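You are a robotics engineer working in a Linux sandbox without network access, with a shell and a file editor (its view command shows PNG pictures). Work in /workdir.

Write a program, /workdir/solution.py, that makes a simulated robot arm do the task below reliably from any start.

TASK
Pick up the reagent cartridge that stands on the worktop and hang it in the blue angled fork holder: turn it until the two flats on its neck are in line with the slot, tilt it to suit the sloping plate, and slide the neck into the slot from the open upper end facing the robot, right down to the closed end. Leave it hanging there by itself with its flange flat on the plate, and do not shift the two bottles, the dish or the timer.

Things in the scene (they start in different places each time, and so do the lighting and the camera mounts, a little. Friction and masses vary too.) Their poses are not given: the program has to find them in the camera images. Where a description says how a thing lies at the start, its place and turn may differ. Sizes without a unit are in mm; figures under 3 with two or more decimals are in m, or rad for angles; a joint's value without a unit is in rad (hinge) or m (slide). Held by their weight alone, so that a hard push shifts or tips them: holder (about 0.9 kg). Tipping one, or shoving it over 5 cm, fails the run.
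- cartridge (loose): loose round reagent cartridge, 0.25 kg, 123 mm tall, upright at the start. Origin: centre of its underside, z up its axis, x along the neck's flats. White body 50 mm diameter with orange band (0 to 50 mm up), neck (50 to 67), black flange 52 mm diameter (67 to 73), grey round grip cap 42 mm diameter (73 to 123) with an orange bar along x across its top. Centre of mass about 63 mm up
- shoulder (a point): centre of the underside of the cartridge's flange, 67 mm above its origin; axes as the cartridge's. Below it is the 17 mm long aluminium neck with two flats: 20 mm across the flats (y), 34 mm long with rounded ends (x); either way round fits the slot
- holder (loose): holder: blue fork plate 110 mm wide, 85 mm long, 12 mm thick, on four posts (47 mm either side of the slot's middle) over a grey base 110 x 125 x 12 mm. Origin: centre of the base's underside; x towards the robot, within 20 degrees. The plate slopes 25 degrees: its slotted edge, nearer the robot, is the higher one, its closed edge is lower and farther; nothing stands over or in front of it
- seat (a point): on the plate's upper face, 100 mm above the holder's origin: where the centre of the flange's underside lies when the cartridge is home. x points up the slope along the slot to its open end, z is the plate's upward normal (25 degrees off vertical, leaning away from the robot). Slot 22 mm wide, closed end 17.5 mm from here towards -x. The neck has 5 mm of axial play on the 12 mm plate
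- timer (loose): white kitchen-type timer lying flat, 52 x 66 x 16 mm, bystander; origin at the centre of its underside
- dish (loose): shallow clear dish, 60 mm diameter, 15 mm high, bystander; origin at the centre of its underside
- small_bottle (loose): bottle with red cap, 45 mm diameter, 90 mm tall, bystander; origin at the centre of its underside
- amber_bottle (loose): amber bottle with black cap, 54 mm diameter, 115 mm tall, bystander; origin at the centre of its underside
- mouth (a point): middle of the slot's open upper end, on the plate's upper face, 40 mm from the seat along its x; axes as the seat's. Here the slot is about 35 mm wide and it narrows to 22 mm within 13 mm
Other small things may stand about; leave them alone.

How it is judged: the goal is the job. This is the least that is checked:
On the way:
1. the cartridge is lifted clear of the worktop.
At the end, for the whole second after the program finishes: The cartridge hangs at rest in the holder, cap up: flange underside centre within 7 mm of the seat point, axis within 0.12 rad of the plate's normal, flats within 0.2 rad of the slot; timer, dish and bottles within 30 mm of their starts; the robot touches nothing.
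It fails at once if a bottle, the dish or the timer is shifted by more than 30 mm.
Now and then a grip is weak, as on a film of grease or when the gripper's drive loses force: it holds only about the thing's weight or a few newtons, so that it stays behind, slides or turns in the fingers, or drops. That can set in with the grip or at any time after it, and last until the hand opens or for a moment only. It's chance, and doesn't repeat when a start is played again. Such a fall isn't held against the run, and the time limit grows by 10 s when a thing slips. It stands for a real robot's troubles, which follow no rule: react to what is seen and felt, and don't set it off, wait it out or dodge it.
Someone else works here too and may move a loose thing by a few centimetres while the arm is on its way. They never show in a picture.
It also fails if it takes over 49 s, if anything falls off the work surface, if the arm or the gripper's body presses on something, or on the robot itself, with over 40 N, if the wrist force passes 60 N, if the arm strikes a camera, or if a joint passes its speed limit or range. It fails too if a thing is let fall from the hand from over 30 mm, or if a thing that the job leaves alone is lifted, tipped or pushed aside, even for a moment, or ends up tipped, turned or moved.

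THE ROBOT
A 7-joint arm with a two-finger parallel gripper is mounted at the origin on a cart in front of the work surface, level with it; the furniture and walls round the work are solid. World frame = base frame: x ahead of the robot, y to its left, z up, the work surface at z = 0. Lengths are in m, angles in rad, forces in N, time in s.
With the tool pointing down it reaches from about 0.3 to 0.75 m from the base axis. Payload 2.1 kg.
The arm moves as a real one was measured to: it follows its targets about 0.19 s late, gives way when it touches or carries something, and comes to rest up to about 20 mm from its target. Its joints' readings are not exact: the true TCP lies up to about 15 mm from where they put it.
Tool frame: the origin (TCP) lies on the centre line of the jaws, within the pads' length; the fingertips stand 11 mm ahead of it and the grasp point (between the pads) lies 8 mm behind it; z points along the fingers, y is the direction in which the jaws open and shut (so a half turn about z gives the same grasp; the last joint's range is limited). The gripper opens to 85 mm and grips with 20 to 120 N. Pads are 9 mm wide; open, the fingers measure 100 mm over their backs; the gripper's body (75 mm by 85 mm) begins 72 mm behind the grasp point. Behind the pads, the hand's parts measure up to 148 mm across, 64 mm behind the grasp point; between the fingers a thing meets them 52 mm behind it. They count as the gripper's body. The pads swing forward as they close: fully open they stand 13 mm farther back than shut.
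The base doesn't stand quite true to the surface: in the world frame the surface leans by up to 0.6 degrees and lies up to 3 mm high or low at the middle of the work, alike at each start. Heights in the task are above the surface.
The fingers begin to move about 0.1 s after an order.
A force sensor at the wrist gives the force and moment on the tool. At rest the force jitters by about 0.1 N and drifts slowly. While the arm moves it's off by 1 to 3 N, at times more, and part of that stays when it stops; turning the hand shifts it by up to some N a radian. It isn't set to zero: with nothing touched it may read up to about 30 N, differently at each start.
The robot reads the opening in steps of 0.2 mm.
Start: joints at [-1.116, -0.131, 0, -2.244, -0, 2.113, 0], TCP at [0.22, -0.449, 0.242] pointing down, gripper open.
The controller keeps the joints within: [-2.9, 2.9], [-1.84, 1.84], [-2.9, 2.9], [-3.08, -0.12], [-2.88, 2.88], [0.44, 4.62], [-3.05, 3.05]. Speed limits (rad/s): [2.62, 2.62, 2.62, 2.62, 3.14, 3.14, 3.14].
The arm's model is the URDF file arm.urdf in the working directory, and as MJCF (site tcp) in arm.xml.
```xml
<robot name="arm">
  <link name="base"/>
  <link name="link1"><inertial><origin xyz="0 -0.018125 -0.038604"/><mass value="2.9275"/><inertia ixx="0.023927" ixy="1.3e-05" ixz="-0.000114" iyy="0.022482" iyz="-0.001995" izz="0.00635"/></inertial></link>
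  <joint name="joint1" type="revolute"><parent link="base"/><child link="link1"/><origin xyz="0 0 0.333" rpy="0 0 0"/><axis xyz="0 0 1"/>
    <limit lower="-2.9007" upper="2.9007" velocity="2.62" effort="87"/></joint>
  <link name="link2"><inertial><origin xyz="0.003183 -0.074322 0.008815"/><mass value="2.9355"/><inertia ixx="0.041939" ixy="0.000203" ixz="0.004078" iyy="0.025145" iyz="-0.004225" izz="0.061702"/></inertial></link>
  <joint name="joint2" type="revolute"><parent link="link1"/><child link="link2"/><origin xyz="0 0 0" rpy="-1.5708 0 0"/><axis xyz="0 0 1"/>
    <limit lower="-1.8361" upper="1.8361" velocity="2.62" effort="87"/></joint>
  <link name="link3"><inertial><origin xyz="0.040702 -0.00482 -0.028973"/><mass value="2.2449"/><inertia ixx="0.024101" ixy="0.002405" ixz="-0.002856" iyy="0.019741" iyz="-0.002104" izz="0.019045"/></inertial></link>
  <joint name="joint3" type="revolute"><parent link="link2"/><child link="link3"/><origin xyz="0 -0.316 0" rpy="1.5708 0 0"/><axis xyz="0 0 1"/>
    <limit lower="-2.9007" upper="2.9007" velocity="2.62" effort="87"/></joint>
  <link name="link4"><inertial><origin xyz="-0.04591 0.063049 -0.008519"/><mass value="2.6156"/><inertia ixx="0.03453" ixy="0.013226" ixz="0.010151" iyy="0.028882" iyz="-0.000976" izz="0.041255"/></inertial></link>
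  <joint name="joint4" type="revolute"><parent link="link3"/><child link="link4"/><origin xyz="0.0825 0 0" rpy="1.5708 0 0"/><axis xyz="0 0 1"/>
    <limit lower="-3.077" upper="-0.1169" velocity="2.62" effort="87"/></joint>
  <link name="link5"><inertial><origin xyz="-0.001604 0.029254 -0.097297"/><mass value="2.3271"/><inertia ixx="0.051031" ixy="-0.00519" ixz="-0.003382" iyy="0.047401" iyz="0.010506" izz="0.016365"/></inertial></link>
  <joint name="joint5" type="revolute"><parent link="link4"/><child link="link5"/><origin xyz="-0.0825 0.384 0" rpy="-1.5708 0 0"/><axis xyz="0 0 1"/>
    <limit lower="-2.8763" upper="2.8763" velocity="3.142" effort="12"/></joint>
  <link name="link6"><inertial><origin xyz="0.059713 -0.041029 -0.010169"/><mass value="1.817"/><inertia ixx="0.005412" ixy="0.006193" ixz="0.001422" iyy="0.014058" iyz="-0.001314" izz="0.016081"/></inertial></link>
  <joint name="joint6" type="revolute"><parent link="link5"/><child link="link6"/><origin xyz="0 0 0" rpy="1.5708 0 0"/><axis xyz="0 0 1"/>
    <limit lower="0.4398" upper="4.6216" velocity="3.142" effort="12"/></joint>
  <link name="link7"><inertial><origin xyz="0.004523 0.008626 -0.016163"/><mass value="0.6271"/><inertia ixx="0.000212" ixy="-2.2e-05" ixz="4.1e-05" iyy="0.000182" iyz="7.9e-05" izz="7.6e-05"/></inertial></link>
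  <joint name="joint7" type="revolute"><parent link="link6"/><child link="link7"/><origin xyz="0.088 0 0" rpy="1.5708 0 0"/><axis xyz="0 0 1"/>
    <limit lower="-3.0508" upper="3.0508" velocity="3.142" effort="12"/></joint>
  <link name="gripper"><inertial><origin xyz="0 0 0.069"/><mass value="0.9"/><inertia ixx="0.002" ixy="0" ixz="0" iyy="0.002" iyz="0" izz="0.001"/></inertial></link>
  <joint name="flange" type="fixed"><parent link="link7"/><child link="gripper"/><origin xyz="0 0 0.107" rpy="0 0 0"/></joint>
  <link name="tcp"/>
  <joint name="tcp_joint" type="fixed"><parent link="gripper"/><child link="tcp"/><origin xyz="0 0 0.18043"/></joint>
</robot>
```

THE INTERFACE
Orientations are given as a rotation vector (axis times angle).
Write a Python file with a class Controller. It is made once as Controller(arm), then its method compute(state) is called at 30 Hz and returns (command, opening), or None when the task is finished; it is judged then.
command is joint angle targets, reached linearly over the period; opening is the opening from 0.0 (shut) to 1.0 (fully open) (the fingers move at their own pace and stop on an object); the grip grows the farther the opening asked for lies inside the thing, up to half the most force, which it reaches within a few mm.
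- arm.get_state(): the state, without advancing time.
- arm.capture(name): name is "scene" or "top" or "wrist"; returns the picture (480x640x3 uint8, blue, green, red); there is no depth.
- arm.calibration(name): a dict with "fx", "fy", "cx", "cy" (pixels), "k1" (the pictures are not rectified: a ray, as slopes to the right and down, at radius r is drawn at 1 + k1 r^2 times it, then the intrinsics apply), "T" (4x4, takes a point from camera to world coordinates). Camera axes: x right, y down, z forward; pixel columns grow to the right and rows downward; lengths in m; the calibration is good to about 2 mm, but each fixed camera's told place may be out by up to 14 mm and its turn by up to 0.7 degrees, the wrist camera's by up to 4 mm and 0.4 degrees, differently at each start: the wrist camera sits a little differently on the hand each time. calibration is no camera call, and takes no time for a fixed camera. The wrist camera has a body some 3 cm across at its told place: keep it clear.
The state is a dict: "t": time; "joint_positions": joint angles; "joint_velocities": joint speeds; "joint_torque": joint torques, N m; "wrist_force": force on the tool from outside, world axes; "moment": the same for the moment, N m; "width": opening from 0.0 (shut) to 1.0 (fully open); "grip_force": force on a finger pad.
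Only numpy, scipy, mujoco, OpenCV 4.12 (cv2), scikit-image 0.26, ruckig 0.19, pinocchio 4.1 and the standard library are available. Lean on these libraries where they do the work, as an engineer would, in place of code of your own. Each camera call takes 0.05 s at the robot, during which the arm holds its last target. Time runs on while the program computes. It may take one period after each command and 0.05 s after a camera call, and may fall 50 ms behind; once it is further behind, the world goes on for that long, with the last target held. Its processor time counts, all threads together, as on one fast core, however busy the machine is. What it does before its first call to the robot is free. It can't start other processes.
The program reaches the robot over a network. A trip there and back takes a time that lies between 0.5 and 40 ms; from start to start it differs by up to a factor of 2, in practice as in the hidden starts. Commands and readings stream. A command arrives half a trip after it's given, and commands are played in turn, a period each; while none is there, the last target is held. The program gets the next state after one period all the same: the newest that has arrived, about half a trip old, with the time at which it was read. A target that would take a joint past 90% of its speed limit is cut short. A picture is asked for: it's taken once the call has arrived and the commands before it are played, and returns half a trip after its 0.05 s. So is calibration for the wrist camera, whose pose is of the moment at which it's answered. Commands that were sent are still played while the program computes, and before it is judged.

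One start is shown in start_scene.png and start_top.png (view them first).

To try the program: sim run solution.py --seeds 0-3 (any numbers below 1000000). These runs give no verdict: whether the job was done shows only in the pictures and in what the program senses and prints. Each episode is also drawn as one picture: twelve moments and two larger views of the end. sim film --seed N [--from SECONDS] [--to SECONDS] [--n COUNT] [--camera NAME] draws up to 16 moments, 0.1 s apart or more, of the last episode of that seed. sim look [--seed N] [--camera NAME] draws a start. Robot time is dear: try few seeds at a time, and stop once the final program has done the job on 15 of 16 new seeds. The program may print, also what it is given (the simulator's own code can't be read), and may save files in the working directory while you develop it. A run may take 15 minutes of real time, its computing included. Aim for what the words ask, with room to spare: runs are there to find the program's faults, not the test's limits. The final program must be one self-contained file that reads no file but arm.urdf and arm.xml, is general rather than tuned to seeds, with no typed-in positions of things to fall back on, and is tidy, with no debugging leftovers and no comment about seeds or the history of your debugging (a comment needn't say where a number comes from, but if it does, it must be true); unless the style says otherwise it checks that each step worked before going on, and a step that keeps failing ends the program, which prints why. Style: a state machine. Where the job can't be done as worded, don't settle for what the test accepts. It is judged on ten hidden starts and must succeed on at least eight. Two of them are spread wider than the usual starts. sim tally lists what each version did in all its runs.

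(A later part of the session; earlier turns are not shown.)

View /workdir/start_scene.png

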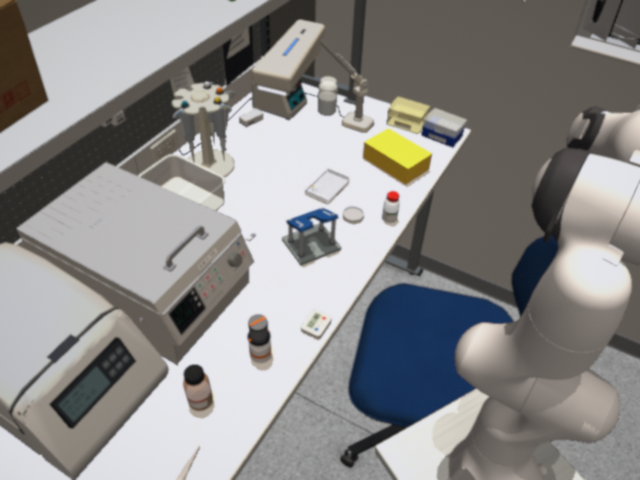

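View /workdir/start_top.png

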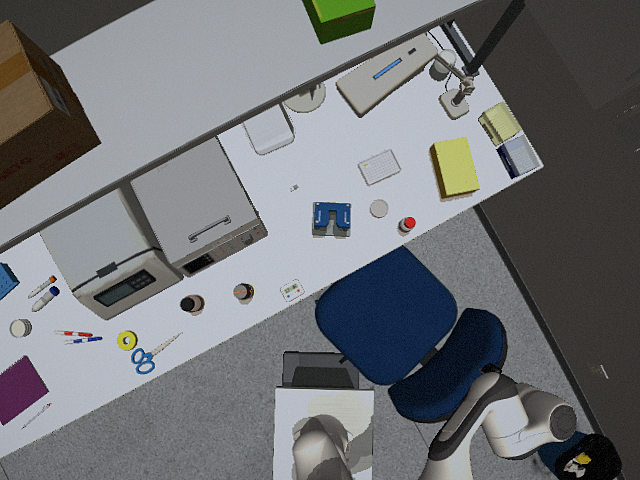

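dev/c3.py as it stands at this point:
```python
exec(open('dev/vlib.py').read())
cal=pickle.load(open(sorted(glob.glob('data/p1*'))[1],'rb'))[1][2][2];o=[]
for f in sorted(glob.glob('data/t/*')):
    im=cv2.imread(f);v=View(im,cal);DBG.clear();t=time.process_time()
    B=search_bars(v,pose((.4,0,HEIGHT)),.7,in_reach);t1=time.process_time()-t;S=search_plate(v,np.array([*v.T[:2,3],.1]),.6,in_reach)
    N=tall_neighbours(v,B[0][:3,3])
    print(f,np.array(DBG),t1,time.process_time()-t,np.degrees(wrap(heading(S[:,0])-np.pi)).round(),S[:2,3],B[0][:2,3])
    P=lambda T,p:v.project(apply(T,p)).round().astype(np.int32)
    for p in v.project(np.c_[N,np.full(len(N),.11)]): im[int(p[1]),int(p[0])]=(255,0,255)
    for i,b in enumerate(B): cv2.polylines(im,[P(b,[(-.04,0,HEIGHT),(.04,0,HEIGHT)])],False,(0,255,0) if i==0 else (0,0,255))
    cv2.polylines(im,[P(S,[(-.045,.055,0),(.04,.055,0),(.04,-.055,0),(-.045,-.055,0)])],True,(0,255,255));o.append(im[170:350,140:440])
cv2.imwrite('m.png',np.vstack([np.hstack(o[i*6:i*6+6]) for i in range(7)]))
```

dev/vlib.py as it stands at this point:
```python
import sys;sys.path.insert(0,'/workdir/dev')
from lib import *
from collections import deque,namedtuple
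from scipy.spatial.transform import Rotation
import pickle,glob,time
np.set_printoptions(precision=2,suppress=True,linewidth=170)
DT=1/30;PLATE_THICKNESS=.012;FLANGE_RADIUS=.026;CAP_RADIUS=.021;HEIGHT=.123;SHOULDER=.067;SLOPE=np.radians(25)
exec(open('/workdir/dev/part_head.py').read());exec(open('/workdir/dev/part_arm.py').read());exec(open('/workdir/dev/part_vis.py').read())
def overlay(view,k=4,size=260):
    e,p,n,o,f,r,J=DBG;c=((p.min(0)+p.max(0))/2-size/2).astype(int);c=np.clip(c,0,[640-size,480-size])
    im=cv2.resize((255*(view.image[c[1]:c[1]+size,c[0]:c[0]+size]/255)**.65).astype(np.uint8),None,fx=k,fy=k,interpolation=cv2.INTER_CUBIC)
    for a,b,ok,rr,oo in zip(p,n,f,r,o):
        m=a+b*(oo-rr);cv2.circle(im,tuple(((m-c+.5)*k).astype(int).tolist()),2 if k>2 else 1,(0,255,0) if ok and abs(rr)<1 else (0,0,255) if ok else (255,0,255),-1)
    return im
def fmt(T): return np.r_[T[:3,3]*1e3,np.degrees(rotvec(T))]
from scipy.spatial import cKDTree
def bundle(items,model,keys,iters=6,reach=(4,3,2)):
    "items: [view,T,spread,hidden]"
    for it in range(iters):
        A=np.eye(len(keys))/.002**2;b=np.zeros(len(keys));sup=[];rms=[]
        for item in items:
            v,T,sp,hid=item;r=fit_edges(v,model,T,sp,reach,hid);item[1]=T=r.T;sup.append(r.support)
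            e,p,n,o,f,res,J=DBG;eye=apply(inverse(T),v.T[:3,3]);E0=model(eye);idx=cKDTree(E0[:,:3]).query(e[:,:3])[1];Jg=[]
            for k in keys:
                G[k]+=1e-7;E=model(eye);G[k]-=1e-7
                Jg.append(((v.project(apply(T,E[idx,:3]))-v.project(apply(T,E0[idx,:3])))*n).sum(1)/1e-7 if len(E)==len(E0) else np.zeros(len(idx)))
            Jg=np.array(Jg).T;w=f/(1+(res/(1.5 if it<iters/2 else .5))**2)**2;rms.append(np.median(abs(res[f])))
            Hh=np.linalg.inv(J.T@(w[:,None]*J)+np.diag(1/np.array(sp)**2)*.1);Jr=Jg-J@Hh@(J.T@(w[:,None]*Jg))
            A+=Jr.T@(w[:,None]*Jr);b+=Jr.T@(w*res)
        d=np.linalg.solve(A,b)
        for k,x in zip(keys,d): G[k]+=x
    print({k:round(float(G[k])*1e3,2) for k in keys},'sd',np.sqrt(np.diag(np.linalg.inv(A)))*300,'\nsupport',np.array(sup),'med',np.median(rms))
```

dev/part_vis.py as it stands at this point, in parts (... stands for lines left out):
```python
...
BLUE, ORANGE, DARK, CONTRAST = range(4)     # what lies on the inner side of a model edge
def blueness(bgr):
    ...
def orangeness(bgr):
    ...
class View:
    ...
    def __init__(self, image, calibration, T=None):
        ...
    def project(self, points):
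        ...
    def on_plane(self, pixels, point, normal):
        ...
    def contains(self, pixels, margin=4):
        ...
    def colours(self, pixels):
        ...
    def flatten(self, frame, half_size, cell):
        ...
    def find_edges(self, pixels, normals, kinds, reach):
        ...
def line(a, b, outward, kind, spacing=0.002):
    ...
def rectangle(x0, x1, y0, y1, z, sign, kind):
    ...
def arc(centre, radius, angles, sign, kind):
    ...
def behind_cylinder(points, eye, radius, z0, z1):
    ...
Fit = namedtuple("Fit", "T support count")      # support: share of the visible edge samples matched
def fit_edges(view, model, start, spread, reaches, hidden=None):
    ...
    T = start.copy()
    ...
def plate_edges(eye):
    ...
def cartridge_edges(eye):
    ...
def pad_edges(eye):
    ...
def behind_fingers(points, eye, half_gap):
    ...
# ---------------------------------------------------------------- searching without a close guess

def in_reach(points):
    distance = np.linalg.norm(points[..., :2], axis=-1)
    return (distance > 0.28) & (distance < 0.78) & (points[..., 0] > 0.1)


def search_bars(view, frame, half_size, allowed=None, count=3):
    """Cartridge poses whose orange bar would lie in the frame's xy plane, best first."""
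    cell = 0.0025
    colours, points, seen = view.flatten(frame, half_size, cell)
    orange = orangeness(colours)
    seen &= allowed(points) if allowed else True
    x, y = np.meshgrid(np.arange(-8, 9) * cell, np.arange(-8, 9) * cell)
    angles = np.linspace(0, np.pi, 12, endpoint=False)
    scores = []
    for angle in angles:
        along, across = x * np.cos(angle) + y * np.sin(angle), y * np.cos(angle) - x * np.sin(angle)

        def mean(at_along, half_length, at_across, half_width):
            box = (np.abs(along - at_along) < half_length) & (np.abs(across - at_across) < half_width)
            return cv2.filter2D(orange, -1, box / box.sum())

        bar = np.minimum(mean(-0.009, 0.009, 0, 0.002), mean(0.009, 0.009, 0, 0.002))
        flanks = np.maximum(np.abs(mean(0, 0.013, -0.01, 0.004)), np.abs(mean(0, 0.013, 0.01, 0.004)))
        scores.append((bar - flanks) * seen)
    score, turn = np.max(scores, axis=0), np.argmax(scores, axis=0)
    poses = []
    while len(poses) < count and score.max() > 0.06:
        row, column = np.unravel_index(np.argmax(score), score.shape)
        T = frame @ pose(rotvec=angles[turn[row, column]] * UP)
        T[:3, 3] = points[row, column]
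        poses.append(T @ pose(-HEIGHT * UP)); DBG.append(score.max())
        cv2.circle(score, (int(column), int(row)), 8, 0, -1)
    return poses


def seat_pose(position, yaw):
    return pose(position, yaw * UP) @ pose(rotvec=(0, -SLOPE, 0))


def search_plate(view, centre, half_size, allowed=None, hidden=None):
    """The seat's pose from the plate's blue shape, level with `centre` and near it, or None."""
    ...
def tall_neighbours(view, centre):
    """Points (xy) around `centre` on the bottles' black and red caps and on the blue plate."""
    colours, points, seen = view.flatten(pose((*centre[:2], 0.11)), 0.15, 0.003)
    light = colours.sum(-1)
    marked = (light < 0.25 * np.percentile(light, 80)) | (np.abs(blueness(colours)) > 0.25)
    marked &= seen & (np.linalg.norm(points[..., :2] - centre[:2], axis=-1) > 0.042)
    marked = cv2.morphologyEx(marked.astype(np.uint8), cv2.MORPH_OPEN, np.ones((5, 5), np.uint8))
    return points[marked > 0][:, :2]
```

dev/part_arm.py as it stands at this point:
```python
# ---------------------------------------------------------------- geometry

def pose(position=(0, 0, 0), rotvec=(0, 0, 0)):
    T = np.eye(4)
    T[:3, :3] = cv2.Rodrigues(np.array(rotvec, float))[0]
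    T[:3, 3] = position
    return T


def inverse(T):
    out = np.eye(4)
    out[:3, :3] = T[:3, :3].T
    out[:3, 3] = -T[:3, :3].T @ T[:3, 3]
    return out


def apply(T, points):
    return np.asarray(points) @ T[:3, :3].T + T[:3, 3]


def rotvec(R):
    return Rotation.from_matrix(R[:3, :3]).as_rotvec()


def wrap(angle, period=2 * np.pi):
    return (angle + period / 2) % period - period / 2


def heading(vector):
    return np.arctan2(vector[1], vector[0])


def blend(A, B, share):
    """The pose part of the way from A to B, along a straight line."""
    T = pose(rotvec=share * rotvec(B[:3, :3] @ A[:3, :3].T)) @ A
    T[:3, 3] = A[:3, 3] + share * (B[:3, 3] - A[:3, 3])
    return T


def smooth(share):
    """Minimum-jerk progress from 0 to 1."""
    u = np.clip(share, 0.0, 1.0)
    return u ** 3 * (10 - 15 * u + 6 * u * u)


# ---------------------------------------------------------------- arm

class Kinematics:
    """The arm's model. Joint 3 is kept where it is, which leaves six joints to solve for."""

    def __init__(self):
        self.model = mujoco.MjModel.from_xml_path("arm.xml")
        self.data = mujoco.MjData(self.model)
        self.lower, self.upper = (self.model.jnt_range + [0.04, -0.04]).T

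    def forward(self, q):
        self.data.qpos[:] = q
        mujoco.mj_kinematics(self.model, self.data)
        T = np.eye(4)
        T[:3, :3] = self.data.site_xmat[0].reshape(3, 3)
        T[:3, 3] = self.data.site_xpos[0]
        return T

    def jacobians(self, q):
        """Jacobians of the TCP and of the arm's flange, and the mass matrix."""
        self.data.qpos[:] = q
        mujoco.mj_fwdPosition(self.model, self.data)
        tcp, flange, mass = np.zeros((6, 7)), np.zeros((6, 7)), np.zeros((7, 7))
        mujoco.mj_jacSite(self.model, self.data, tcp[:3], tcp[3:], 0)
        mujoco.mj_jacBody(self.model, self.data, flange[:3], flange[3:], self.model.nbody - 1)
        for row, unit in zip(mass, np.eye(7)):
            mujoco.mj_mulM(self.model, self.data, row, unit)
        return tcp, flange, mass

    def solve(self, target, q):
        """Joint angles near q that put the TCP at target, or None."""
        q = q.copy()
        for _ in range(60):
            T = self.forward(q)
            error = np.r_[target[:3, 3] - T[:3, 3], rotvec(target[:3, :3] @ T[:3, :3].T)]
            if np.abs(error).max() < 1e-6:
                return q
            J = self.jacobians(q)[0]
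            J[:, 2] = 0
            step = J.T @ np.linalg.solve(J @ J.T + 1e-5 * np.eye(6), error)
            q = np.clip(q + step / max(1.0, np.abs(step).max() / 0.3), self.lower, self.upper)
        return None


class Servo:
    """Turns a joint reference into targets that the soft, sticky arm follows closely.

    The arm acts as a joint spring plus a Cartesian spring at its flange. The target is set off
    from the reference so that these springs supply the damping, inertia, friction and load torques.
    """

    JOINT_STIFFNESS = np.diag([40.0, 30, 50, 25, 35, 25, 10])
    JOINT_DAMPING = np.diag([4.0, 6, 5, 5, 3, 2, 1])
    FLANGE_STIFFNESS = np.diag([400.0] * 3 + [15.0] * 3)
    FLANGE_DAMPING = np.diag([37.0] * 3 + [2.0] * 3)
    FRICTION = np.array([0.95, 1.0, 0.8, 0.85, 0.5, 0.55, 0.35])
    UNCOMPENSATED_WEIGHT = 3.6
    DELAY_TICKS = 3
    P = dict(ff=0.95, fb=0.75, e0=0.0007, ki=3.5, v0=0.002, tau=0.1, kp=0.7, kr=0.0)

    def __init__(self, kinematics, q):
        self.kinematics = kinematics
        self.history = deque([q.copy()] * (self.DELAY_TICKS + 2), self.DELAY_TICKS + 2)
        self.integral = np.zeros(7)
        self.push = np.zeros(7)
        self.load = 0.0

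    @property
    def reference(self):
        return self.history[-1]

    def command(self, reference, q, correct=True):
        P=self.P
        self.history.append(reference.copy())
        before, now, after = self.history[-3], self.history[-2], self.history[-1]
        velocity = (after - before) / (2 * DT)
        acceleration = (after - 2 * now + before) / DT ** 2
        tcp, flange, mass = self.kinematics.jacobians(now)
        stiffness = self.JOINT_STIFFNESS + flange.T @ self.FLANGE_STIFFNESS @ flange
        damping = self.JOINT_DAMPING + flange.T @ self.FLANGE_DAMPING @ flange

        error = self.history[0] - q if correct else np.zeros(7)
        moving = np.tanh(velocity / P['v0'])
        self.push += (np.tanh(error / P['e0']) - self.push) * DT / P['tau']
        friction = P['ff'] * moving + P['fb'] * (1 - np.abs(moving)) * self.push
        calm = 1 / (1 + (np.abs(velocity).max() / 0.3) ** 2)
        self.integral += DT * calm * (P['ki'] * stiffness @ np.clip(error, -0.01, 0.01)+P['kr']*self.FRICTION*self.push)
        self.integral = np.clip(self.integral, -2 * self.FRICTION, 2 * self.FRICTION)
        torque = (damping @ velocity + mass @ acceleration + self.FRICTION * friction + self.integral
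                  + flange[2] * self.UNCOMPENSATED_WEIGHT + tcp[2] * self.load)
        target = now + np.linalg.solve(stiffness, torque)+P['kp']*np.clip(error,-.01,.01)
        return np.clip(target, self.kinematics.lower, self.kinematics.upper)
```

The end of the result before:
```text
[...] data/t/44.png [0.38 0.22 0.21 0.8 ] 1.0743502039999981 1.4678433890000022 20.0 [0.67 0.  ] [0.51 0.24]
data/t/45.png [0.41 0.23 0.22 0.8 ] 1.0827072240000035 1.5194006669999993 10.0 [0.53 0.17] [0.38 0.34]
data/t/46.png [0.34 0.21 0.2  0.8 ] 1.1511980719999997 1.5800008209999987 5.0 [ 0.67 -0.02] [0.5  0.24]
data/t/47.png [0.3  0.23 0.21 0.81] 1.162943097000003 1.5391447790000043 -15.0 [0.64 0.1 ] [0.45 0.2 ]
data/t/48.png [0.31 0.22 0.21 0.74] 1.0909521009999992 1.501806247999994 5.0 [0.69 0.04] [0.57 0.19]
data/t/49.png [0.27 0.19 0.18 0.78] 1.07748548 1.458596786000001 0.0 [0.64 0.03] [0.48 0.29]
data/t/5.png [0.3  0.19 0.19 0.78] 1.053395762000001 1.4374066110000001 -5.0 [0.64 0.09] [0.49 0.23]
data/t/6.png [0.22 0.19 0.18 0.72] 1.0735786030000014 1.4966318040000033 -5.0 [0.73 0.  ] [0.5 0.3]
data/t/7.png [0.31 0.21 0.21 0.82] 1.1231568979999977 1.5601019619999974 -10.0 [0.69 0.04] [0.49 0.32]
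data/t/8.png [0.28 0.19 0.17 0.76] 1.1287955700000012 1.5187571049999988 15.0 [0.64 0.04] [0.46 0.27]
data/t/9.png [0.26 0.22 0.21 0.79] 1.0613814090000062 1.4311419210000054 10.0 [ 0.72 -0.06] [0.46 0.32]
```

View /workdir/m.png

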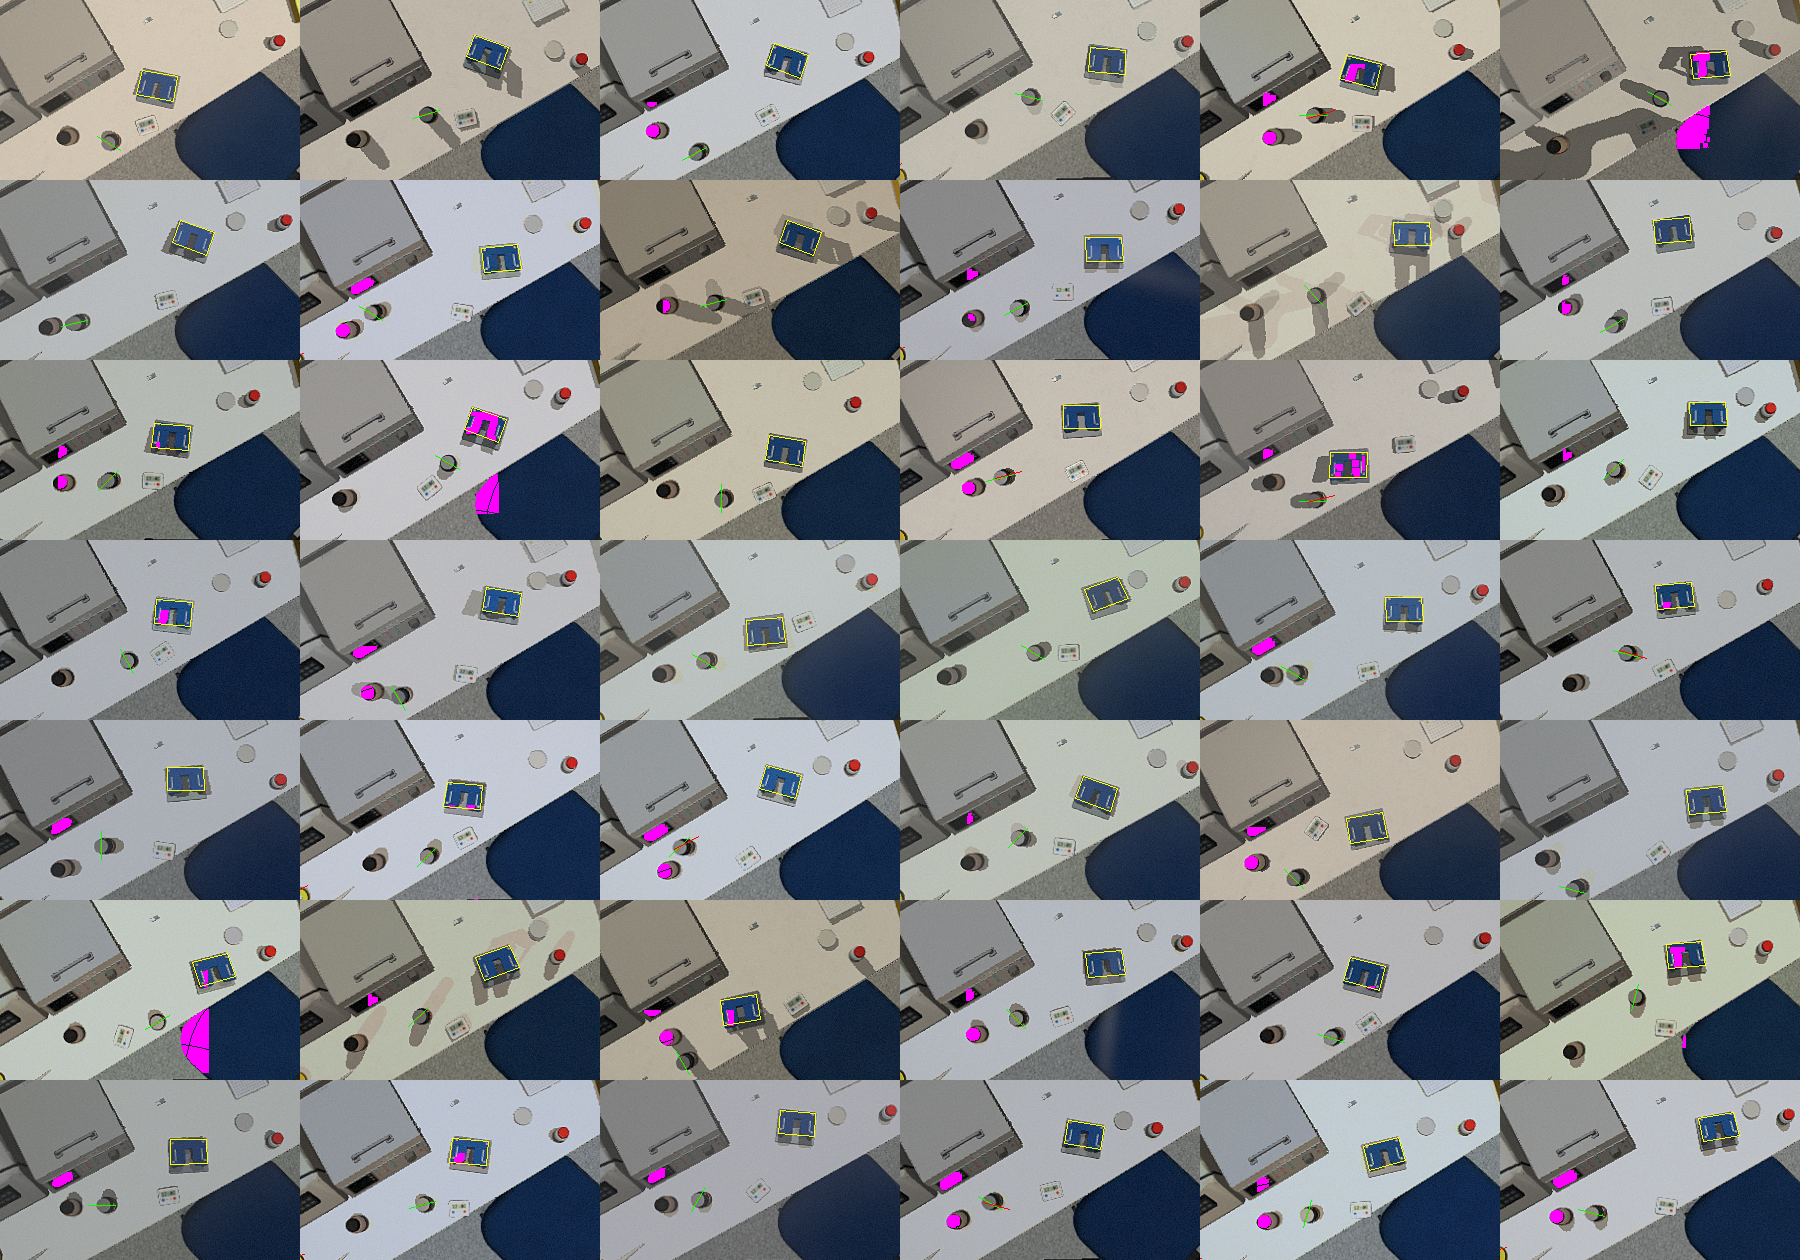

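```bash
cd /workdir; python - <<'E'
s=open('/workdir/dev/part_vis.py').read()
a=s.index("def search_bars");b=s.index("def seat_pose")
s=s[:a]+'''def search_bars(view, frame, half_size, allowed=None, count=3):
    """Cartridge poses whose orange bar, on its grey cap, would lie in the frame's xy plane; best first."""
    colours, points, seen = view.flatten(frame, half_size, 0.002)
    orange = cv2.blur(orangeness(colours), (2, 2))
    ridge = (orange - cv2.blur(orange, (15, 15))) * seen * (allowed(points) if allowed else 1)
    cells = np.argsort(-ridge, axis=None)[:500]
    centres = points.reshape(-1, 3)[cells[ridge.flat[cells] > 0.03]]
    if not len(centres):
        return []
    along = np.linspace(-0.015, 0.015, 10)
    pattern = np.array([(x * shrink, y, 0) for y, shrink in ((0, 1), (-0.01, 0.8), (0.01, 0.8)) for x in along])
    turns = [frame @ pose(rotvec=angle * UP) for angle in np.linspace(0, np.pi, 18, endpoint=False)]
    scores = []
    for turn in turns:
        colours = view.colours(view.project(centres[:, None] + pattern @ turn[:3, :3].T))
        orange = orangeness(colours).reshape(-1, 6, 5).mean(2)
        blown_out = colours[:, 10:].mean((1, 2)) > colours[:, :10, 2].mean(1)
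        scores.append((orange[:, :2].min(1) - np.abs(orange[:, 2:]).max(1)) * np.where(blown_out, 0.5, 1))
    score, turn = np.max(scores, axis=0), np.argmax(scores, axis=0)
    poses = []
    while len(poses) < count and score.max() > 0.06:
        best = np.argmax(score)
        near = np.linalg.norm(centres - centres[best], axis=1) < 0.03
        T = turns[turn[best]].copy()
        T[:3, 3] = centres[near & (score > 0.8 * score[best])].mean(0)
        poses.append(T @ pose(-HEIGHT * UP)); DBG.append(score.max())
        score[near] = 0
    return poses


'''+s[b:]
s=s.replace("(distance < 0.78)","(distance < 0.76)")
s=s.replace("""    marked = (light < 0.25 * np.percentile(light, 80)) | (np.abs(blueness(colours)) > 0.25)
""","""    black, white = np.percentile(light, (0.5, 80))
    marked = (light < black + 0.15 * (white - black)) | (np.abs(blueness(colours)) > 0.17)
""")
open('/workdir/dev/part_vis.py','w').write(s)
E
OMP_NUM_THREADS=1 python dev/c3.py
cat > dev/part_ctl.py <<'E'


# ---------------------------------------------------------------- the state machine

class Failure(Exception):
    """The job can't go on."""


class Diversion(Exception):
    """Leave the current state at once for another."""

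    def __init__(self, state, reason):
        super().__init__(reason)
        self.state = state


HAND_DOWN = pose(rotvec=(np.pi, 0, 0))
AT_SHOULDER = pose(SHOULDER * UP)
HALF_TURN = pose(rotvec=np.pi * UP)


def hand_on(cartridge, turn, height):
    """The hand's pose on the cartridge's axis, turned by `turn` from its bar."""
    return cartridge @ pose(height * UP, turn * UP) @ HAND_DOWN


def tilt(T):
    return np.arccos(np.clip(T[2, 2], -1, 1))


def facing_like(T, other):
    """The cartridge's pose, of its two alike halves, whose x axis agrees with `other`."""
    return T if T[:3, 0] @ other[:3, 0] >= 0 else T @ HALF_TURN


class Controller:
    """Each state is a generator that yields once per control period and returns the next state."""

    MAX_VISITS = 5

    def __init__(self, arm):
        cv2.setNumThreads(1)
        self.arm = arm
        self.kinematics = Kinematics()
        self.machine = self.run()
        self.state = self.servo = self.reference = None
        self.gap = STROKE
        self.lens = self.mount = None       # the wrist camera's calibration and its pose on the hand
        self.overview = None                # the top camera's view
        self.candidates = []                # other places where the cartridge might be
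        self.cartridge = self.seat = None   # poses in the world, as last seen
        self.stand = None                   # where the cartridge stood when it was picked up
        self.turn = 0.0                     # of the hand from the cartridge's bar
        self.grip = None                    # the cartridge's pose in the hand while it is held

    def compute(self, state):
        self.state = state
        if self.servo is None:
            self.reference = np.array(state["joint_positions"])
            self.servo = Servo(self.kinematics, self.reference)
        try:
            next(self.machine)
        except StopIteration:
            return None
        return self.servo.command(self.reference, self.state["joint_positions"]), self.gap / STROKE

    def run(self):
        visits = Counter()
        step = self.survey
        try:
            while step:
                self.say(step.__name__)
                visits[step.__name__] += 1
                if visits[step.__name__] > self.MAX_VISITS:
                    raise Failure(f"'{step.__name__}' keeps failing")
                try:
                    step = yield from step()
                except Diversion as diversion:
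                    self.say(diversion)
                    step = diversion.state
            self.say("done: the cartridge hangs in the holder")
        except Failure as failure:
            self.say(f"giving up: {failure}")

    def say(self, text):
        print(f"{self.state['t']:5.1f} s  {text}")

    # ------------------------------------------------------------ states

    def survey(self):
        """Find the cartridge and the holder with the top camera, and the wrist camera's true mount."""
        self.lens = self.arm.calibration("wrist")
        self.calibrate_mount(inverse(self.hand()) @ self.lens["T"])
        self.overview = View(self.arm.capture("top"), self.arm.calibration("top"))
        below = self.overview.T[:3, 3] * [1, 1, 0]
        self.candidates = search_bars(self.overview, pose(below + HEIGHT * UP), 0.65, in_reach)
        self.seat = search_plate(self.overview, below + SEAT_HEIGHT * UP, 0.6, in_reach)
        yield
        if not self.candidates or self.seat is None:
            raise Diversion(self.survey, "the top camera doesn't show both cartridge and holder")
        self.cartridge = self.candidates.pop(0)
        return self.approach

    def approach(self):
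        """Look down on the cartridge from well above it."""
        self.gap = GAP_APPROACH
        self.choose_turn()
        yield from self.travel(hand_on(self.cartridge, self.turn, LOOK_HEIGHT))
        if not self.find_standing_cartridge():
            if not self.candidates:
                raise Failure("no upright cartridge in sight")
            self.cartridge = self.candidates.pop(0)
            raise Diversion(self.approach, "that wasn't the cartridge")
        self.choose_turn()
        return self.straddle

    def straddle(self):
        """Line up just over the cap, then bring the fingers down on either side of it."""
        for height in (HEIGHT + 0.03, GRIP_HEIGHT):
            for _ in range(4):
                if not (yield from self.move(hand_on(self.cartridge, self.turn, height), limit=8.0)):
                    yield from self.move(self.hand() @ pose(-0.06 * UP))
                    raise Diversion(self.approach, "the fingers met something")
                if not self.find_standing_cartridge():
                    yield from self.move(self.hand() @ pose(-0.06 * UP))
                    raise Diversion(self.approach, "lost sight of the cartridge")
                off = apply(inverse(self.cartridge), self.hand()[:3, 3]) - height * UP
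                self.say(f"DBG off {off * 1e3}")
                if np.linalg.norm(off[:2]) < (0.002 if height == GRIP_HEIGHT else 0.004) and abs(off[2]) < 0.004:
                    break
            else:
                raise Diversion(self.straddle, "not lined up with the cap")
        return self.close

    def close(self):
        self.gap = GAP_GRIP
        yield from self.wait_for_fingers()
        if abs(self.width() - 2 * CAP_RADIUS) > 0.004:
            raise Diversion(self.let_go, f"the fingers closed to {self.width() * 1000:.0f} mm, not on the cap")
        self.grip = inverse(self.hand()) @ self.cartridge
        if tilt(self.cartridge) > SLOPE / 2:
            return self.slide_home
        self.stand = self.cartridge
        return self.lift

    def lift(self):
        """Raise the cartridge a little, see that it came along, then raise it clear of its neighbours."""
        self.servo.load = WEIGHT
        start = self.hand()
        for height in (0.025, CARRY_CLEARANCE):
            yield from self.move(pose(height * UP) @ start, speed=0.16)
            self.check_grip(self.look())
        return self.carry

    def carry(self):
        """Take the cartridge, tilted and turned to suit the slot, to a place high in front of the holder."""
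        target = self.hand_at(STANDOFF)
        target[2, 3] += self.stand[2, 3] + CARRY_CLEARANCE - (target @ self.grip)[2, 3]
        yield from self.travel(target, straight=True)
        view = self.look()
        self.check_grip(view)
        if not self.find_seat(view):
            raise Diversion(self.carry, "the holder isn't in sight")
        if np.linalg.norm((self.hand_at(STANDOFF) - self.hand())[:2, 3]) > 0.025:
            raise Diversion(self.carry, "the holder is not where it was")
        return self.line_up

    def line_up(self):
        """Come down in front of the slot and centre the neck on it."""
        for station in (STANDOFF, GATE, GATE, GATE, GATE):
            if not (yield from self.move(self.hand_at(station), speed=0.09, limit=7.0)):
                raise Diversion(self.back_out, "met something in front of the slot")
            x, y, z, lean, twist = self.measure()
            if station == GATE and abs(x - GATE) < 0.004 and abs(y) < 0.0015 and abs(z - MID_PLAY) < 0.001 \
                    and max(lean, abs(twist)) < 0.03:
                return self.enter
        raise Diversion(self.line_up, "not lined up with the slot")

    def enter(self):
        """Slide the neck through the mouth until the flange is well over the plate."""
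        for station in ((GATE + INSIDE) / 2, INSIDE):
            free = yield from self.move(self.hand_at(station), speed=0.025, limit=TOUCH_FORCE)
            x, *_ = self.measure()
            if not free and x > station + 0.004:
                raise Diversion(self.back_out, "the cartridge caught at the mouth")
        return self.slide_home

    def slide_home(self):
        """Slide down to the closed end and lay the flange on the plate."""
        x, *_ = self.measure()
        if x > 0.008:
            yield from self.move(self.hand_at(0.003, 0.0015), speed=0.03, limit=TOUCH_FORCE)
            x, *_ = self.measure()
            if x > 0.008:
                raise Diversion(self.slide_home, "the neck drags in the slot")
        yield from self.move(self.hand_at(-0.001, -0.0005), speed=0.008, limit=TOUCH_FORCE)
        x, _, z, lean, _ = self.measure()
        if x > 0.0012 or z > 0.0012 or lean > 0.05:
            raise Diversion(self.slide_home, "not home yet")
        return self.release

    def release(self):
        """Open, withdraw along the cartridge's axis and see that it hangs in its seat."""
        yield from self.open_hand()
        yield from self.move(self.hand() @ pose(-0.06 * UP), speed=0.1)
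        view = self.look()
        cartridge = self.track_cartridge(view, self.cartridge)
        if cartridge is None or not self.find_seat(view):
            raise Failure("can't see the cartridge in the holder after letting go")
        self.cartridge = cartridge
        x, y, z, lean, twist = self.offsets()
        self.say(f"flange {np.linalg.norm((x, y, z)) * 1000:.1f} mm from the seat, "
                 f"lean {lean:.3f} rad, twist {twist:.3f} rad")
        if np.linalg.norm((x, y, z)) > 0.004 or lean > 0.07:
            raise Diversion(self.straddle, "it doesn't hang in its seat")
        return None

    def back_out(self):
        """Withdraw up the slope to try the slot again."""
        x = self.offsets()[0]
        yield from self.move(pose(max(STANDOFF - x, 0.01) * self.seat[:3, 0]) @ self.hand(), speed=0.05)
        self.measure()
        return self.line_up

    def put_down(self):
        """Stand the cartridge back where it came from, to take a new grip."""
        target = self.stand @ inverse(self.grip)
        if np.linalg.norm((self.hand() @ self.grip - self.stand)[:2, 3]) > 0.03:
            raise Failure("slipped far from the stand")
        yield from self.move(target, limit=6.0)
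        return self.let_go

    def let_go(self):
        yield from self.open_hand()
        yield from self.move(self.hand() @ pose(-0.07 * UP))
        return self.approach

    # ------------------------------------------------------------ seeing

    def calibrate_mount(self, told):
        """Correct the wrist camera's told mount so that the open pads appear where they are."""
        view = View(self.arm.capture("wrist"), self.lens, told)
        fits = [fit_edges(view, pad_edges, pose((x, y, 0)), [0.004] * 3 + [0.003] * 3, (10, 6, 3, 2))
                for x in (-0.002, 0.002) for y in (-0.002, 0.002)]
        best = max(fits, key=lambda fit: fit.support)
        self.say(f"DBG mount {best.T[:3, 3] * 1e3} {best.support}")
        if best.support < 0.6:
            raise Diversion(self.survey, "the wrist camera doesn't show the pads")
        self.mount = inverse(best.T) @ told

    def look(self):
        image = self.arm.capture("wrist")
        self.state = self.arm.get_state()
        return View(image, self.lens, self.hand() @ self.mount)

    def behind_hand(self, points):
        return behind_fingers(apply(inverse(self.hand()), points), self.mount[:3, 3], self.width() / 2)

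    def behind_hand_or_cartridge(self, points):
        local = inverse(self.cartridge)
        eye = apply(local @ self.hand(), self.mount[:3, 3])
        return (self.behind_hand(points)
                | behind_cylinder(apply(local, points), eye, FLANGE_RADIUS + 0.001, SHOULDER, SHOULDER + 0.007)
                | behind_cylinder(apply(local, points), eye, CAP_RADIUS + 0.002, 0, HEIGHT)
                | behind_cylinder(apply(local, points), eye, FLANGE_RADIUS, 0, 0.05))

    def track_cartridge(self, view, guess):
        """The cartridge's pose near `guess`, or None."""
        def fit(start):
            return fit_edges(view, cartridge_edges, start, [0.01] * 3 + [0.05, 0.05, 0.3], (8, 5, 3, 2, 2),
                             self.behind_hand)

        best = fit(guess)
        if best.support < 0.8:
            starts = search_bars(view, guess @ pose(HEIGHT * UP), 0.12, count=2)
            best = max([best] + [fit(start) for start in starts], key=lambda fit: fit.support)
        self.say(f"DBG cart {best.support:.2f} {best.count}")
        return facing_like(best.T, guess) if best.support > 0.65 and best.count > 60 else None

    def find_standing_cartridge(self):
        found = self.track_cartridge(self.look(), self.cartridge)
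        if found is not None:
            self.cartridge = found
        return found is not None

    def check_grip(self, view):
        """Measure the cartridge's pose in the hand; put it down if it has slid or swung too far."""
        found = self.track_cartridge(view, self.hand() @ self.grip)
        if found is None:
            raise Failure("can't see the cartridge in the hand")
        self.cartridge, self.grip = found, inverse(self.hand()) @ found
        height = inverse(self.grip)[2, 3]
        self.say(f"DBG grip {inverse(self.grip)[:3, 3] * 1e3} {np.degrees(tilt(HAND_DOWN @ self.grip)):.2f}")
        if height > GRIP_HEIGHT + 0.015 or tilt(HAND_DOWN @ self.grip) > 0.2:
            raise Diversion(self.put_down, "the cartridge has slipped in the fingers")

    def find_seat(self, view):
        def fit(start, reaches):
            return fit_edges(view, plate_edges, start, [0.02] * 3 + [0.06, 0.06, 0.2], reaches,
                             self.behind_hand_or_cartridge)

        best = fit(self.seat, (8, 5, 3, 2))
        if best.support < 0.8:
            start = search_plate(view, self.seat[:3, 3], 0.1, hidden=self.behind_hand_or_cartridge)
            if start is not None:
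                best = max(best, fit(start, (16, 12, 8, 5, 3, 2)), key=lambda fit: fit.support)
        self.say(f"DBG seat {best.support:.2f} {best.count} {best.T[:3, 3] * 1e3}")
        if best.support < 0.65 or best.count < 80:
            return False
        self.seat = best.T
        return True

    def offsets(self):
        """The shoulder's x, y, z in the seat's frame, the axis' lean and the flats' twist."""
        T = inverse(self.seat) @ self.cartridge @ AT_SHOULDER
        return (*T[:3, 3], tilt(T), wrap(heading(T[:, 0]), np.pi))

    def measure(self):
        """See the held cartridge and the plate in one picture."""
        view = self.look()
        self.check_grip(view)
        if not self.find_seat(view):
            raise Failure("can't see the holder")
        self.say(f"DBG rel {np.array(self.offsets()) * 1e3}")
        return self.offsets()

    # ------------------------------------------------------------ planning

    def choose_turn(self):
        """Pick the hand's turn on the cap. The camera must end up beside and a little beyond the
        slot, where it sees the plate; the fingers should pass the cartridge's neighbours widely."""
        centre = self.cartridge[:3, 3]
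        neighbours = tall_neighbours(self.overview, centre) - centre[:2]

        def cost(turn):
            hand = hand_on(self.cartridge, turn, 0)
            across, along = np.abs(neighbours @ hand[:2, :2]).T
            room = np.hypot(np.maximum(across - 0.015, 0), np.maximum(along - 0.05, 0)).min(initial=0.03)
            swing = abs(wrap(heading(hand[:, 0]) - heading(centre)))
            return (abs(wrap(turn - CAMERA_BEARINGS[0], np.pi)) + 60 * (0.03 - room)
                    + 1.5 * max(swing - 1.0, 0) + 10 * max(swing - 1.7, 0))

        self.turn = min(np.r_[CAMERA_BEARINGS, CAMERA_BEARINGS - np.pi], key=cost)

    def hand_at(self, x, z=MID_PLAY):
        """The hand's pose that puts the held cartridge's shoulder at (x, 0, z) in the seat's frame."""
        poses = [self.seat @ pose((x, 0, z)) @ half @ inverse(self.grip @ AT_SHOULDER) for half in (np.eye(4), HALF_TURN)]
        return min(poses, key=lambda T: T[:3, 0] @ self.seat[:3, 1])

    def joints_for(self, target, seed):
        q = self.kinematics.solve(target, seed)
        if q is None:
            raise Failure(f"{np.round(target[:3, 3], 3)} is out of the arm's reach")
        return q

    # ------------------------------------------------------------ moving

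    def hand(self):
        return self.kinematics.forward(self.state["joint_positions"])

    def width(self):
        return self.state["width"] * STROKE

    def tick(self):
        yield
        if self.grip is not None and self.width() < 2 * CAP_RADIUS - 0.006:
            raise Failure("dropped")

    def settle(self):
        for count in range(20):
            yield from self.tick()
            error = np.linalg.norm((self.hand() - self.kinematics.forward(self.reference))[:3, 3])
            if count >= 4 and np.abs(self.state["joint_velocities"]).max() < 0.012 and (error < 0.001 or count > 10):
                return

    def travel(self, target, straight=False):
        """A long move in joint space; `straight` keeps the TCP on the line to the target."""
        first, start = self.reference, self.kinematics.forward(self.reference)
        azimuth = heading(target[:3, 3])
        seed = np.r_[azimuth, 0.1, 0, -2.0, 0, 2.1, wrap(azimuth - heading(target[:, 0]))]
        last = self.joints_for(target, seed)
        duration = 0.6 + (np.abs(last - first) / [1.1, 0.6, 1, 0.8, 1, 1, 1.5]).max()
        for share in smooth(np.arange(DT, duration + DT, DT) / duration):
            q = first + share * (last - first)
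            if straight:
                T = self.kinematics.forward(q)
                T[:3, 3] = blend(start, target, share)[:3, 3]
                q = self.joints_for(T, q)
            self.reference = q
            yield from self.tick()
        yield from self.settle()

    def move(self, target, speed=0.12, limit=np.inf):
        """Move straight to target. Stops and returns False if a force above `limit` opposes it."""
        start = self.kinematics.forward(self.reference)
        way = (target - start)[:3, 3]
        duration = 0.3 + max(np.linalg.norm(way) / speed, np.linalg.norm(rotvec(inverse(start) @ target)))
        direction = way / max(np.linalg.norm(way), 1e-6)
        rest = self.state["wrist_force"]
        forces = deque([np.zeros(3)] * 3, 3)
        for share in smooth(np.arange(DT, duration + 4 * DT, DT) / duration):
            self.reference = self.joints_for(blend(start, target, share), self.reference)
            yield from self.tick()
            forces.append(self.state["wrist_force"] - rest)
            if -np.mean(forces, axis=0) @ direction > limit:
                self.reference = np.array(self.state["joint_positions"])
                self.servo.restart(self.reference)
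                yield from self.settle()
                return False
        yield from self.settle()
        return True

    def wait_for_fingers(self):
        widths = deque(maxlen=5)
        for count in range(60):
            yield
            widths.append(self.width())
            if count > 8 and np.ptp(widths) < 0.0005:
                return

    def open_hand(self):
        self.grip = None
        self.gap = GAP_APPROACH
        self.servo.load = 0.0
        yield from self.wait_for_fingers()
        if self.width() < GAP_APPROACH - 0.004:
            raise Failure("the fingers don't open")
E
python - <<'E'
s=open('/workdir/dev/part_arm.py').read()
s=s.replace('''    @property
    def reference(self):
        return self.history[-1]
''','''    def restart(self, q):
        """Forget the motion under way and hold q."""
        self.history.extend([q.copy()] * self.history.maxlen)
''')
open('/workdir/dev/part_arm.py','w').write(s)
s=open('/workdir/dev/part_head.py').read().replace("import deque","import Counter, deque");open('/workdir/dev/part_head.py','w').write(s)
E
cat > dev/tail.py <<'E'


import pickle, time
np.set_printoptions(precision=1, suppress=True)
_Base = Controller
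class _Spy:
    def __init__(s, arm, shots): s.arm, s.shots = arm, shots
    def get_state(s): return s.arm.get_state()
    def calibration(s, n):
        c = s.arm.calibration(n); s.shots.append(('cal' + n, c)); return c
    def capture(s, n):
        im = s.arm.capture(n); s.shots.append((n, im, s.arm.get_state())); return im
class Controller(_Base):
    def __init__(s, arm):
        s.shots, s.log, s.said, s.looks = [], [], [], []
        super().__init__(_Spy(arm, s.shots))
    def say(s, text):
        s.said.append((s.state['t'], str(text)))
        if str(text).startswith('DBG') and s.shots and s.shots[-1][0] == 'wrist':
            s.looks.append((len(s.shots) - 1, str(text), s.cartridge, s.seat, s.grip))
        if not str(text).startswith('DBG'): super().say(text)
    def compute(s, st):
        r = super().compute(st)
        if r is None:
            name = f'{int(time.time() * 100) % 10**7}'
            pickle.dump(dict(shots=s.shots, log=s.log, said=s.said, looks=s.looks, mount=s.mount, lens=s.lens), open(f'/workdir/data/r_{name}.pk', 'wb'))
            print('LOG', name)
        else: s.log.append((st, r, s.servo.history[0].copy(), s.servo.integral.copy()))
        return r
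E
cat > dev/build.sh <<'E'
cd /workdir; cat dev/part_head.py dev/part_arm.py > dev/full.py; printf '\n\n' >> dev/full.py; cat dev/part_vis.py dev/part_ctl.py dev/tail.py >> dev/full.py
E
cat > dev/show.py <<'E'
exec(open('/workdir/dev/vlib.py').read())
d=pickle.load(open(f'/workdir/data/r_{sys.argv[1]}.pk','rb'));log=d['log']
for t,s in d['said']: print(f'{t:5.2f}',s)
t=np.array([l[0]['t'] for l in log]);E=np.array([(fk(l[2])-fk(l[0]['joint_positions']))[:3,3] for l in log])*1e3
F=np.array([l[0]['wrist_force'] for l in log]);Mo=np.array([l[0]['moment'] for l in log])
plot('/workdir/m.png',t,[('err',np.clip(E,-5,5)),('F',F-F[0]),('M',Mo-Mo[0]),('width',[l[0]['width']*85 for l in log]),('grip',[l[0]['grip_force'] for l in log]),('z',[fk(l[0]['joint_positions'])[2,3] for l in log]),('I',[l[3] for l in log])])
w=[s for s in d['shots'] if s[0]=='wrist'][1:];o=[]
for s in w[-20:]:
    im=cv2.resize(s[1],(480,360));cv2.putText(im,f"{s[2]['t']:.1f}",(5,20),0,.7,(0,0,255),2);o.append(im)
o+=[o[0]*0]*(-len(o)%4);cv2.imwrite('/workdir/m0.png',np.vstack([np.hstack(o[i:i+4]) for i in range(0,len(o),4)]))
E
sh dev/build.sh; sim run dev/full.py --seeds 0
```

```text
data/t/10.png [0.4  0.09 0.06 0.73] 0.3169090429999999 0.7251407670000001 -10.0 [0.6  0.12] [0.43 0.27]
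data/t/11.png [0.51 0.08 0.08 0.79] 0.23211340300000005 0.6167095200000001 -20.0 [0.7  0.03] [0.51 0.22]
data/t/12.png [0.39 0.06 0.75] 0.23398817699999963 0.5975392159999999 -20.0 [0.67 0.03] [0.4  0.31]
data/t/13.png [0.41 0.08 0.08 0.75] 0.243252821 0.6060855030000001 -5.0 [ 0.67 -0.03] [0.57 0.21]
data/t/2.png [0.45 0.07 0.07 0.76] 0.221637796 0.6299253439999997 -15.0 [0.64 0.11] [0.51 0.25]
data/t/20.png [0.54 0.14 0.12 0.78] 0.23334346299999975 0.619649914 5.0 [ 0.66 -0.04] [0.56 0.11]
data/t/21.png [0.31 0.07 0.06 0.74] 0.24444911999999963 0.6312080049999995 -20.0 [0.68 0.02] [0.43 0.37]
data/t/22.png [0.34 0.12 0.08 0.79] 0.23133252999999954 0.6115802659999998 5.0 [ 0.62 -0.01] [0.46 0.38]
data/t/23.png [0.49 0.09 0.06 0.75] 0.2952378739999997 0.7162938689999994 -20.0 [ 0.68 -0.01] [0.49 0.25]
data/t/24.png [0.38 0.82] 0.2830847580000002 0.6888732839999996 0.0 [ 0.65 -0.02] [0.47 0.24]
data/t/25.png [0.36 0.08 0.07 0.68] 0.263171646 0.6482485839999992 0.0 [ 0.7  -0.04] [0.51 0.25]
data/t/26.png [0.29 0.12 0.06 0.75] 0.222678041 0.6211245690000009 5.0 [0.71 0.08] [0.42 0.26]
data/t/27.png [0.5  0.09 0.08 0.79] 0.2733725230000008 0.6362073319999997 -5.0 [0.63 0.08] [0.5  0.27]
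data/t/28.png [0.47 0.08 0.8 ] 0.22717871000000045 0.45831229100000037 -20.0 [0.66 0.04] [0.55 0.15]
data/t/29.png [0.51 0.1  0.07 0.8 ] 0.22981790999999951 0.6291543149999992 -10.0 [0.58 0.04] [0.44 0.23]
data/t/3.png [0.47 0.09 0.07 0.8 ] 0.2544021720000007 0.644605760000001 0.0 [0.69 0.05] [0.51 0.29]
data/t/30.png [0.39 0.07 0.81] 0.2446364120000002 0.6063436610000004 0.0 [0.54 0.15] [0.44 0.25]
data/t/31.png [0.32 0.77] 0.22828765700000098 0.571060653 0.0 [ 0.7  -0.03] [0.53 0.25]
data/t/32.png [0.35 0.81] 0.2315403050000011 0.654487811000001 -5.0 [0.64 0.08] [0.49 0.21]
data/t/33.png [0.39 0.1  0.06 0.81] 0.2824394399999992 0.6925169789999988 -10.0 [ 0.67 -0.01] [0.39 0.3 ]
data/t/34.png [0.29 0.14 0.08 0.74] 0.25335446599999933 0.6414785349999992 5.0 [0.58 0.1 ] [0.5  0.28]
data/t/35.png [0.28 0.07 0.57] 0.2771677300000004 0.6508749599999994 20.0 [ 0.7  -0.02] [0.52 0.19]
data/t/36.png [0.31 0.1  0.78] 0.2668178940000008 0.7037417999999995 0.0 [ 0.65 -0.02] [0.46 0.31]
data/t/37.png [0.37 0.09 0.08 0.78] 0.24812177899999988 0.6446748390000021 5.0 [0.69 0.07] [0.52 0.22]
data/t/38.png [0.33 0.06 0.78] 0.24661801099999892 0.619865849 0.0 [0.68 0.04] [0.48 0.29]
data/t/39.png [0.41 0.79] 0.238859724000001 0.6220687980000008 -5.0 [0.63 0.11] [0.45 0.21]
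data/t/4.png [0.34 0.06 0.8 ] 0.23804378099999823 0.5679619129999978 -15.0 [0.67 0.05] [0.48 0.35]
data/t/40.png [0.34 0.09 0.79] 0.26434841300000045 0.6256976030000025 -20.0 [0.64 0.01] [0.51 0.24]
data/t/41.png [0.42 0.13 0.08 0.63] 0.23769506500000048 0.5338929659999998 10.0 [0.53 0.1 ] [0.39 0.31]
data/t/42.png [0.3  0.75] 0.2026164829999999 0.6209302979999975 5.0 [ 0.61 -0.02] [0.35 0.37]
data/t/43.png [0.38 0.07 0.07 0.79] 0.2509037350000014 0.5720691819999999 15.0 [ 0.65 -0.05] [0.49 0.12]
data/t/44.png [0.51 0.1  0.08 0.8 ] 0.2375321029999995 0.6411438049999987 20.0 [0.67 0.  ] [0.51 0.23]
data/t/45.png [0.49 0.08 0.8 ] 0.19681318599999997 0.5471568710000021 10.0 [0.53 0.17] [0.37 0.34]
data/t/46.png [0.46 0.12 0.06 0.8 ] 0.2012998890000013 0.5951371890000026 5.0 [ 0.67 -0.02] [0.5  0.24]
data/t/47.png [0.38 0.1  0.07 0.81] 0.25868375499999985 0.6282036869999992 -15.0 [0.64 0.1 ] [0.45 0.2 ]
data/t/48.png [0.41 0.08 0.07 0.74] 0.230544364 0.6078656180000017 5.0 [0.69 0.04] [0.57 0.19]
data/t/49.png [0.34 0.08 0.78] 0.26300953700000207 0.6482470030000016 0.0 [0.64 0.03] [0.48 0.28]
data/t/5.png [0.33 0.78] 0.2575366850000016 0.6354529769999999 -5.0 [0.64 0.09] [0.49 0.22]
data/t/6.png [0.29 0.11 0.72] 0.2593146510000004 0.6123045460000007 -5.0 [0.73 0.  ] [0.5 0.3]
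data/t/7.png [0.39 0.17 0.09 0.82] 0.24338282900000152 0.6498788490000003 -10.0 [0.69 0.04] [0.49 0.33]
data/t/8.png [0.34 0.09 0.76] 0.24038253400000187 0.6573588400000006 15.0 [0.64 0.04] [0.46 0.27]
data/t/9.png [0.33 0.08 0.07 0.79] 0.22420191500000186 0.5974356729999997 10.0 [ 0.72 -0.06] [0.46 0.32]
seed 0: ran (20.99 s, 0.66 s of it while the program computed)
  peaks (forces smoothed over 0.04 s; joint_speed as a share of its limit): {'wrist_N': 5.34, 'joint_speed': 0.65}
  printed:
      0.0 s  survey
      0.6 s  approach
      3.4 s  straddle
      7.2 s  close
      7.6 s  lift
     10.7 s  carry
     13.6 s  line_up
     16.4 s  enter
     19.6 s  giving up: can't see the cartridge in the hand
    LOG 1784059
seed 0 drawn, picture: /workdir/pics/film_4_0.png
1 run
```

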